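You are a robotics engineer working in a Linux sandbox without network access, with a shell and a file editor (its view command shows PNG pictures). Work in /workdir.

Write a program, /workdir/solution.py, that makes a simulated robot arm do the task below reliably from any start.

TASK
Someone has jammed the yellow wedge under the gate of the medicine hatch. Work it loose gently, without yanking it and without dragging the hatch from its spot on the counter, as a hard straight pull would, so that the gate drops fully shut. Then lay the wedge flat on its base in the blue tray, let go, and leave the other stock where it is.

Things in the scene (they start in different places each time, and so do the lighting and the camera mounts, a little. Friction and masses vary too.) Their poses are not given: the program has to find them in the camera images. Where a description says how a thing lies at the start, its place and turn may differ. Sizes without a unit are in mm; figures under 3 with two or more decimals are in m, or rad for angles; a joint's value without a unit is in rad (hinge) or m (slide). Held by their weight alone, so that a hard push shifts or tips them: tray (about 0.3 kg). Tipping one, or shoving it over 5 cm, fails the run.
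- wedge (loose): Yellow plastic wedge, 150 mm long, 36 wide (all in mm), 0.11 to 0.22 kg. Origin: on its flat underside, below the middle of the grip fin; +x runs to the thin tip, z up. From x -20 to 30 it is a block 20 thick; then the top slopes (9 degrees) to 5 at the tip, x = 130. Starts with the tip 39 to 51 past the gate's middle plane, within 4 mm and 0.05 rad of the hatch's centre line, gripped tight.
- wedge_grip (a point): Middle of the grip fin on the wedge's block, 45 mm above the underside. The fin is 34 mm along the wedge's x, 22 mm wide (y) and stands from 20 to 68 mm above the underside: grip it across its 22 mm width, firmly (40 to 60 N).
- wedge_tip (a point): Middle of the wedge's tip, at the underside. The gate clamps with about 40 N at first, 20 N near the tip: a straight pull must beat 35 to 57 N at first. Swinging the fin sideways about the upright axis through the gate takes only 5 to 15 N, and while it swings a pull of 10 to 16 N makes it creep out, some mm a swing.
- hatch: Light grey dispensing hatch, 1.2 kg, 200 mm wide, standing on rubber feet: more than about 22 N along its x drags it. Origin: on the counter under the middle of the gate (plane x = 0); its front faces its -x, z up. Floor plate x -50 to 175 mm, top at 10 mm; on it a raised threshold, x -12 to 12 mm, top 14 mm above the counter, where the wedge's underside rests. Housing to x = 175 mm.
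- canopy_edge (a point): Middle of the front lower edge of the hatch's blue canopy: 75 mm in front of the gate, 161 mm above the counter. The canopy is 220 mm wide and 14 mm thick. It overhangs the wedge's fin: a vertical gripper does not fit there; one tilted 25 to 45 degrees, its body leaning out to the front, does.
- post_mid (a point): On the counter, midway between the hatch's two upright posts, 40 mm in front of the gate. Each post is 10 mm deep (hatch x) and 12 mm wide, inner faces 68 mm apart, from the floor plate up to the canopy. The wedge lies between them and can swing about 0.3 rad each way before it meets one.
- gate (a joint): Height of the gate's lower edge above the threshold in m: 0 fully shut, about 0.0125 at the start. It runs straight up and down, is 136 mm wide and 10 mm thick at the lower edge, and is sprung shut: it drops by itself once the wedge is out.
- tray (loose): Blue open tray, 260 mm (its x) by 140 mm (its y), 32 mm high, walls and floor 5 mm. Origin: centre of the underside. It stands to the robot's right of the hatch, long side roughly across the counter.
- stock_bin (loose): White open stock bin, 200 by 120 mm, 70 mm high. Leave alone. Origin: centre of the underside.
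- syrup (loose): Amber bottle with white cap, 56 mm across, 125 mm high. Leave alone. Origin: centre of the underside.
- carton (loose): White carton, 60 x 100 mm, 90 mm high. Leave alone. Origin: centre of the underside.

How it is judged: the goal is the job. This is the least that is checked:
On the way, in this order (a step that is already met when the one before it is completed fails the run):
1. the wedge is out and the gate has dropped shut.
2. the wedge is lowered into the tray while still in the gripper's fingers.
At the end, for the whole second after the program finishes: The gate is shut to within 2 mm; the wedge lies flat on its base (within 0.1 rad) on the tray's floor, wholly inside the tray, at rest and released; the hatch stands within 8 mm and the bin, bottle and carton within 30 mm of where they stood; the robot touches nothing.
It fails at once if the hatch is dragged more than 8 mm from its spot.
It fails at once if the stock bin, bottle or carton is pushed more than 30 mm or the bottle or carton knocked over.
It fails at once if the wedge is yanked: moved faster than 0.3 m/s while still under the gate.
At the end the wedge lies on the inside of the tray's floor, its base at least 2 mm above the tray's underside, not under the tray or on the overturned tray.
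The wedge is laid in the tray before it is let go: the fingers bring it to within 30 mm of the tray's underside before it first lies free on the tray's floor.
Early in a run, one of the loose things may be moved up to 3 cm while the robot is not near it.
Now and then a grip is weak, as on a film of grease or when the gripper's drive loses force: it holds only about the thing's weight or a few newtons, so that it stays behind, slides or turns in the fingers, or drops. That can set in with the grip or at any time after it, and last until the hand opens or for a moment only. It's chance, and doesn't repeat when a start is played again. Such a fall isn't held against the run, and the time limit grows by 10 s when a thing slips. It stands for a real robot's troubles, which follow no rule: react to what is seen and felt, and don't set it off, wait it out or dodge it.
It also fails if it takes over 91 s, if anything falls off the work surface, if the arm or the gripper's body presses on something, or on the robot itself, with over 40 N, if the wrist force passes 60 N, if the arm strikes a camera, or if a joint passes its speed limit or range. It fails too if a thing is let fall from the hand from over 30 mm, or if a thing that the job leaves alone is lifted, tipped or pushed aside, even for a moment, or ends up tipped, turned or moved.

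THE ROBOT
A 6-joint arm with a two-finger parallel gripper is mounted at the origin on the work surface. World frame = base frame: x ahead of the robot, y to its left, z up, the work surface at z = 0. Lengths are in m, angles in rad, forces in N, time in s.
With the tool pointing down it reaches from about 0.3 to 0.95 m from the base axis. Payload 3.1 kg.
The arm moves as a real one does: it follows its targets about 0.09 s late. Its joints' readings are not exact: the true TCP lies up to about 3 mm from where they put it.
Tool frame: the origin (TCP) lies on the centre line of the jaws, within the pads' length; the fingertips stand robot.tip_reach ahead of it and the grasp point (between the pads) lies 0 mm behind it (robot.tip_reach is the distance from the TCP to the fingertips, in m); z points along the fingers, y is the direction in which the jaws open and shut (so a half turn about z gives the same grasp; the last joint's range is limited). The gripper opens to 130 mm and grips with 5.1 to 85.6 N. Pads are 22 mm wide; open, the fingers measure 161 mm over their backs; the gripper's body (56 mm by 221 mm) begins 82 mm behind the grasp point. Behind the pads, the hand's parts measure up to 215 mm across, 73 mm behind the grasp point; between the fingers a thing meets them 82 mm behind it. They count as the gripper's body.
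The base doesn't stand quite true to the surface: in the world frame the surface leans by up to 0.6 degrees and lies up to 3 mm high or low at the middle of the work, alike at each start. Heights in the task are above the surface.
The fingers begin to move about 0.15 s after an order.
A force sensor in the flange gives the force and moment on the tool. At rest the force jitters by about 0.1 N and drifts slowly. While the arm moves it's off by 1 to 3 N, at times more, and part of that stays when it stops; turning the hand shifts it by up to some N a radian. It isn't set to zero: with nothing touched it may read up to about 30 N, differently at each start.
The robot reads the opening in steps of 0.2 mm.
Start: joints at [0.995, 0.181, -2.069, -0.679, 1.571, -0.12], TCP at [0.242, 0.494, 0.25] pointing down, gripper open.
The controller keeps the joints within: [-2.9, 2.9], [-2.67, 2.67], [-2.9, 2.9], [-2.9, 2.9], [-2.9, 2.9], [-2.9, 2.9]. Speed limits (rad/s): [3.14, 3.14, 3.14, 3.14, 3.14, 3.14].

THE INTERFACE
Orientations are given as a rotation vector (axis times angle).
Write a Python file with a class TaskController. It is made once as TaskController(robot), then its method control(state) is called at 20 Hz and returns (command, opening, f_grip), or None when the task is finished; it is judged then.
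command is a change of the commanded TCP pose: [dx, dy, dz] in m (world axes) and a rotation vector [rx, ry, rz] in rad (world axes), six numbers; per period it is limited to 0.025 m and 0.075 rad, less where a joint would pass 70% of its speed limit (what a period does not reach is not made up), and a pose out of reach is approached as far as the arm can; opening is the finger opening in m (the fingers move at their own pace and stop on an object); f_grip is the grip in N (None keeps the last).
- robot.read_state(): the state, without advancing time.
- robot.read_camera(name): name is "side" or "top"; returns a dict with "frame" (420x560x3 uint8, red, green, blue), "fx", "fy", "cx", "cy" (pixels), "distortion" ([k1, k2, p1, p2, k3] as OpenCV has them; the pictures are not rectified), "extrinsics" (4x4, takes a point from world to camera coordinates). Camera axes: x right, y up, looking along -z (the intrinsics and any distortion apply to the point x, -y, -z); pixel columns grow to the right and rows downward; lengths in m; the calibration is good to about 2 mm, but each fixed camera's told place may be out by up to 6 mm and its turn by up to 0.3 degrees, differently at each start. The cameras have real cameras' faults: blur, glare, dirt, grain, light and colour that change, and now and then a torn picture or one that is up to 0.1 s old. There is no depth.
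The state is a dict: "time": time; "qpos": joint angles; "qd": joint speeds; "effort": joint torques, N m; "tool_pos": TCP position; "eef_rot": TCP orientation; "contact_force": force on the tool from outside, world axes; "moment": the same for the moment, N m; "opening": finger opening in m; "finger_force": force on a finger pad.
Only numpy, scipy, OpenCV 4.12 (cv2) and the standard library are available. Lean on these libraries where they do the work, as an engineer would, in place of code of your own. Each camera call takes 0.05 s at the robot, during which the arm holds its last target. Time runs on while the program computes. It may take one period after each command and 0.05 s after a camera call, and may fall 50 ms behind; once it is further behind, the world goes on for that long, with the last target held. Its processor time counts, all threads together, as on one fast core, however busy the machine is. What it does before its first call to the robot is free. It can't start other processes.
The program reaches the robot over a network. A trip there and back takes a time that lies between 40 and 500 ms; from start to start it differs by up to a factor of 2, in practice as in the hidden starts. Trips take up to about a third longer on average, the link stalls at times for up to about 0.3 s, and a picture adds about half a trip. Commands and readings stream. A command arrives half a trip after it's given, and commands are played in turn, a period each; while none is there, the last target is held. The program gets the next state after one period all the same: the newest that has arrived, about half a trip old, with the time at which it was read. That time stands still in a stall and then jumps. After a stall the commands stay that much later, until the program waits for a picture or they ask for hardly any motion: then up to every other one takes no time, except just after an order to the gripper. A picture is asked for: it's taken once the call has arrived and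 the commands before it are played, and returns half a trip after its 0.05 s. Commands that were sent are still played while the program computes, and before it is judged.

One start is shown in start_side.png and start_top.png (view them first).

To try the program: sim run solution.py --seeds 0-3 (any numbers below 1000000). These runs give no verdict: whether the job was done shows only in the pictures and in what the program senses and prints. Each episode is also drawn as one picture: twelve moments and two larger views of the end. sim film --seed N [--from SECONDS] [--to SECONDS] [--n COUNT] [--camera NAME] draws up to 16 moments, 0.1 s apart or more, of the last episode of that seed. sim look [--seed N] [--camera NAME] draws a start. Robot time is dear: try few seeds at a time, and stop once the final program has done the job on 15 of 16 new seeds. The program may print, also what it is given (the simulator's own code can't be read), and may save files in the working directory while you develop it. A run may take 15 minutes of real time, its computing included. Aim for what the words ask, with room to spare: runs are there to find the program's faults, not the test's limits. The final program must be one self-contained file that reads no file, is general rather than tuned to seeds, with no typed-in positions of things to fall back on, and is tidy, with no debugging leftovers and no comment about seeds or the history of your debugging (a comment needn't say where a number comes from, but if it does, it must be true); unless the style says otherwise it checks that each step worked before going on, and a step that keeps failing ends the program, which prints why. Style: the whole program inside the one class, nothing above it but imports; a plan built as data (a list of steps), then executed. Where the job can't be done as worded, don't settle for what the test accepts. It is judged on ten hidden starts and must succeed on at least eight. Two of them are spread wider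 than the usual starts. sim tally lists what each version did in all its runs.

View /workdir/start_side.png

View /workdir/start_top.png

```bash
cd /workdir; ls -la; sim --help; sim run --help; sim look --help; sim film --help; nproc; python3 -c "import matplotlib; print(1)"
```

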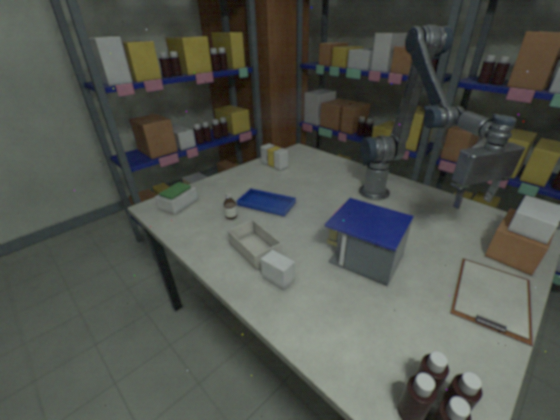

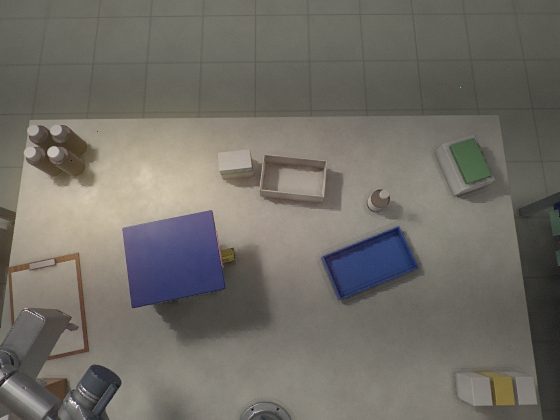

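```text
total 560
drwxr-xr-x  3 agent agent   4096 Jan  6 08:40 .
drwxr-xr-x 23 root  root    4096 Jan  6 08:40 ..
drwxr-xr-x  2 agent agent   4096 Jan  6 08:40 pics
-rw-r--r--  1 agent agent 269946 Jan  1  1970 start_side.png
-rw-r--r--  1 agent agent 290009 Jan  1  1970 start_top.png
usage: sim [-h] {run,look,film,tally} ...

positional arguments:
  {run,look,film,tally}

options:
  -h, --help            show this help message and exit
usage: sim run [-h] [--seeds SEEDS] [--film] program

positional arguments:
  program

options:
  -h, --help     show this help message and exit
  --seeds SEEDS
  --film
usage: sim look [-h] [--seed SEED] [--camera CAMERA]

options:
  -h, --help       show this help message and exit
  --seed SEED
  --camera CAMERA
usage: sim film [-h] [--seed SEED] [--from START] [--to STOP] [--n N]
                [--camera CAMERA]

options:
  -h, --help       show this help message and exit
  --seed SEED
  --from START
  --to STOP
  --n N
  --camera CAMERA
4
Traceback (most recent call last):
  File "<string>", line 1, in <module>
    import matplotlib; print(1)
    ^^^^^^^^^^^^^^^^^
ModuleNotFoundError: No module named 'matplotlib'
```

```bash
cd /workdir; mkdir -p data; cat > grab.py <<'E'
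import numpy as np, pickle, time, os
class TaskController:
    def __init__(s, robot):
        s.r=robot; s.n=0
        print([a for a in dir(robot) if not a.startswith('_')], robot.tip_reach)
    def control(s, st):
        if s.n==0:
            print(st)
            d={'st':st,'top':[],'side':[]}
            for i in range(3):
                for c in ('top','side'):
                    d[c].append(s.r.read_camera(c)); print(s.r.read_state()['time'])
            for c in ('top','side'): print({k:v for k,v in d[c][0].items() if k!='frame'})
            k=len(os.listdir('data'))
            pickle.dump(d,open('data/g%02d_%d.pkl'%(k,os.getpid()),'wb'))
        s.n+=1
        return None
E
sim run grab.py --seeds 0-1; ls data pics
```

```text
seed 0: ran (2.18 s)
  peaks (forces smoothed over 0.04 s; joint_speed as a share of its limit): {'wrist_N': 0.02, 'joint_speed': 0.0}
  printed:
    ['Unreachable', 'read_camera', 'read_state', 'tip_reach'] 0.011
    {'time': 0.0, 'qpos': array([ 0.99340019,  0.18079488, -2.07343482, -0.67680002,  1.57181187,
           -0.12012922]), 'qd': array([ 4.67350273e-04, -2.92826419e-04, -3.97891202e-04,  3.86919046e-05,
           -9.11604973e-04, -8.06806191e-05]), 'effort': array([ 8.12920134e-02, -2.61294417e+01,  1.47385890e+01, -4.40991779e+00,
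            7.85178649e-02,  8.86122431e-03]), 'tool_pos': array([0.24127668, 0.49156863, 0.24713079]), 'eef_rot': array([ 2.66550418,  1.65914128, -0.01011059]), 'contact_force': array([  4.58354071,   8.58126627, -14.35905716]), 'moment': array([ 0.2064908 , -0.26120164, -0.08874671]), 'finger_force': 0.0, 'opening': 0.130368}
    0.1083
    0.25
    0.4333
    0.575
    0.725
    0.8583
    {'fx': 405.74333333333334, 'fy': 405.88916666666665, 'cx': 281.18, 'cy': 209.58166666666665, 'distortion': array([ 8.700e-03, -5.664e-02, -3.500e-04,  8.000e-05,  3.764e-02]), 'extrinsics': array([[-0.02414849, -0.99968991,  0.00607676, -0.03672086],
           [ 0.97522677, -0.02221972,  0.22008868, -0.62703814],
           [-0.21988541,  0.01124103,  0.97546094, -1.14970021],
           [ 0.        ,  0.        ,  0.        ,  1.        ]])}
    {'fx': 293.25, 'fy': 293.25, 'cx': 289.5, 'cy': 216.25, 'distortion': array([-0.0305,  0.    ,  0.    ,  0.    ,  0.    ]), 'extrinsics': array([[-0.73557652,  0.67733812,  0.011843  ,  0.48656596],
           [-0.36479414, -0.4107694 ,  0.83557988,  0.10578256],
           [ 0.57083484,  0.61031268,  0.54924131, -1.52557887],
           [ 0.        ,  0.        ,  0.        ,  1.        ]])}
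seed 1: ran (2.18 s)
  peaks (forces smoothed over 0.04 s; joint_speed as a share of its limit): {'wrist_N': 0.02, 'joint_speed': 0.0}
  printed:
    ['Unreachable', 'read_camera', 'read_state', 'tip_reach'] 0.011
    {'time': 0.0, 'qpos': array([ 0.99342599,  0.18081852, -2.07347081, -0.6768257 ,  1.57181916,
           -0.12006097]), 'qd': array([-5.54085090e-05,  7.56820639e-05, -2.86395766e-04,  3.21850392e-04,
            5.43069539e-04,  5.78920914e-04]), 'effort': array([ 8.60898006e-02, -2.61584539e+01,  1.47495392e+01, -4.40663212e+00,
            1.02966320e-01,  2.06144906e-02]), 'tool_pos': array([0.241257  , 0.49156724, 0.24710626]), 'eef_rot': array([ 2.66553244,  1.65908031, -0.01016355]), 'contact_force': array([ 1.21481935, -8.3435456 , -3.70706888]), 'moment': array([-0.07556651,  0.04478499, -0.10446823]), 'finger_force': 0.0, 'opening': 0.130368}
    0.125
    0.2583
    0.4167
    0.5583
    0.6917
    0.8417
    {'fx': 405.74333333333334, 'fy': 405.88916666666665, 'cx': 281.18, 'cy': 209.58166666666665, 'distortion': array([ 8.700e-03, -5.664e-02, -3.500e-04,  8.000e-05,  3.764e-02]), 'extrinsics': array([[-0.03855735, -0.99925529, -0.00147965, -0.01193333],
           [ 0.97306451, -0.03788348,  0.22739898, -0.62338636],
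           [-0.22728569,  0.00732811,  0.97380055, -1.16958421],
           [ 0.        ,  0.        ,  0.        ,  1.        ]])}
    {'fx': 293.25, 'fy': 293.25, 'cx': 289.5, 'cy': 216.25, 'distortion': array([-0.0305,  0.    ,  0.    ,  0.    ,  0.    ]), 'extrinsics': array([[-0.71643619,  0.6971829 , -0.02559659,  0.46733518],
           [-0.40369213, -0.38435868,  0.83024157,  0.13552347],
           [ 0.56899196,  0.60514825,  0.55681572, -1.54200295],
           [ 0.        ,  0.        ,  0.        ,  1.        ]])}
2 run
data:
g00_869.pkl
g01_870.pkl

pics:
```

```bash
cd /workdir; sed -i '/print(/d; s/for c in (.top.,.side.):$/for c in ("top","side"):\n                    d[c].append(s.r.read_camera(c))/' grab.py; cat grab.py; sim run grab.py --seeds 2-13 | grep -v peaks; ls data pics; sim tally
```

```text
import numpy as np, pickle, time, os
class TaskController:
    def __init__(s, robot):
        s.r=robot; s.n=0
    def control(s, st):
        if s.n==0:
            d={'st':st,'top':[],'side':[]}
            for i in range(3):
                for c in ("top","side"):
                    d[c].append(s.r.read_camera(c))
            k=len(os.listdir('data'))
            pickle.dump(d,open('data/g%02d_%d.pkl'%(k,os.getpid()),'wb'))
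        s.n+=1
        return None
seed 2: ran (2.14 s)
seed 3: ran (2.11 s)
seed 4: ran (2.33 s)
seed 5: ran (2.38 s)
seed 6: ran (2.14 s)
seed 7: ran (2.15 s)
seed 8: ran (2.49 s)
seed 9: ran (2.17 s)
seed 10: ran (2.2 s)
seed 11: ran (2.29 s)
seed 12: ran (2.49 s)
seed 13: ran (2.55 s)
12 run
data:
g00_869.pkl
g01_870.pkl
g02_1439.pkl
g03_1437.pkl
g04_1436.pkl
g05_1441.pkl
g06_2716.pkl
g07_2719.pkl
g08_2722.pkl
g09_2725.pkl
g10_3702.pkl
g11_3741.pkl
g12_3904.pkl
g13_3922.pkl

pics:
version 1, grab.py: 2 runs, on seeds 0-1; peak wrist force 0 N, highest fall 0 mm, largest shift of a thing to be left alone 0 mm
version 2, grab.py: 12 runs, on seeds 2-13; peak wrist force 0 N, highest fall 0 mm, largest shift of a thing to be left alone 0 mm
The program as it stands hasn't run.
```

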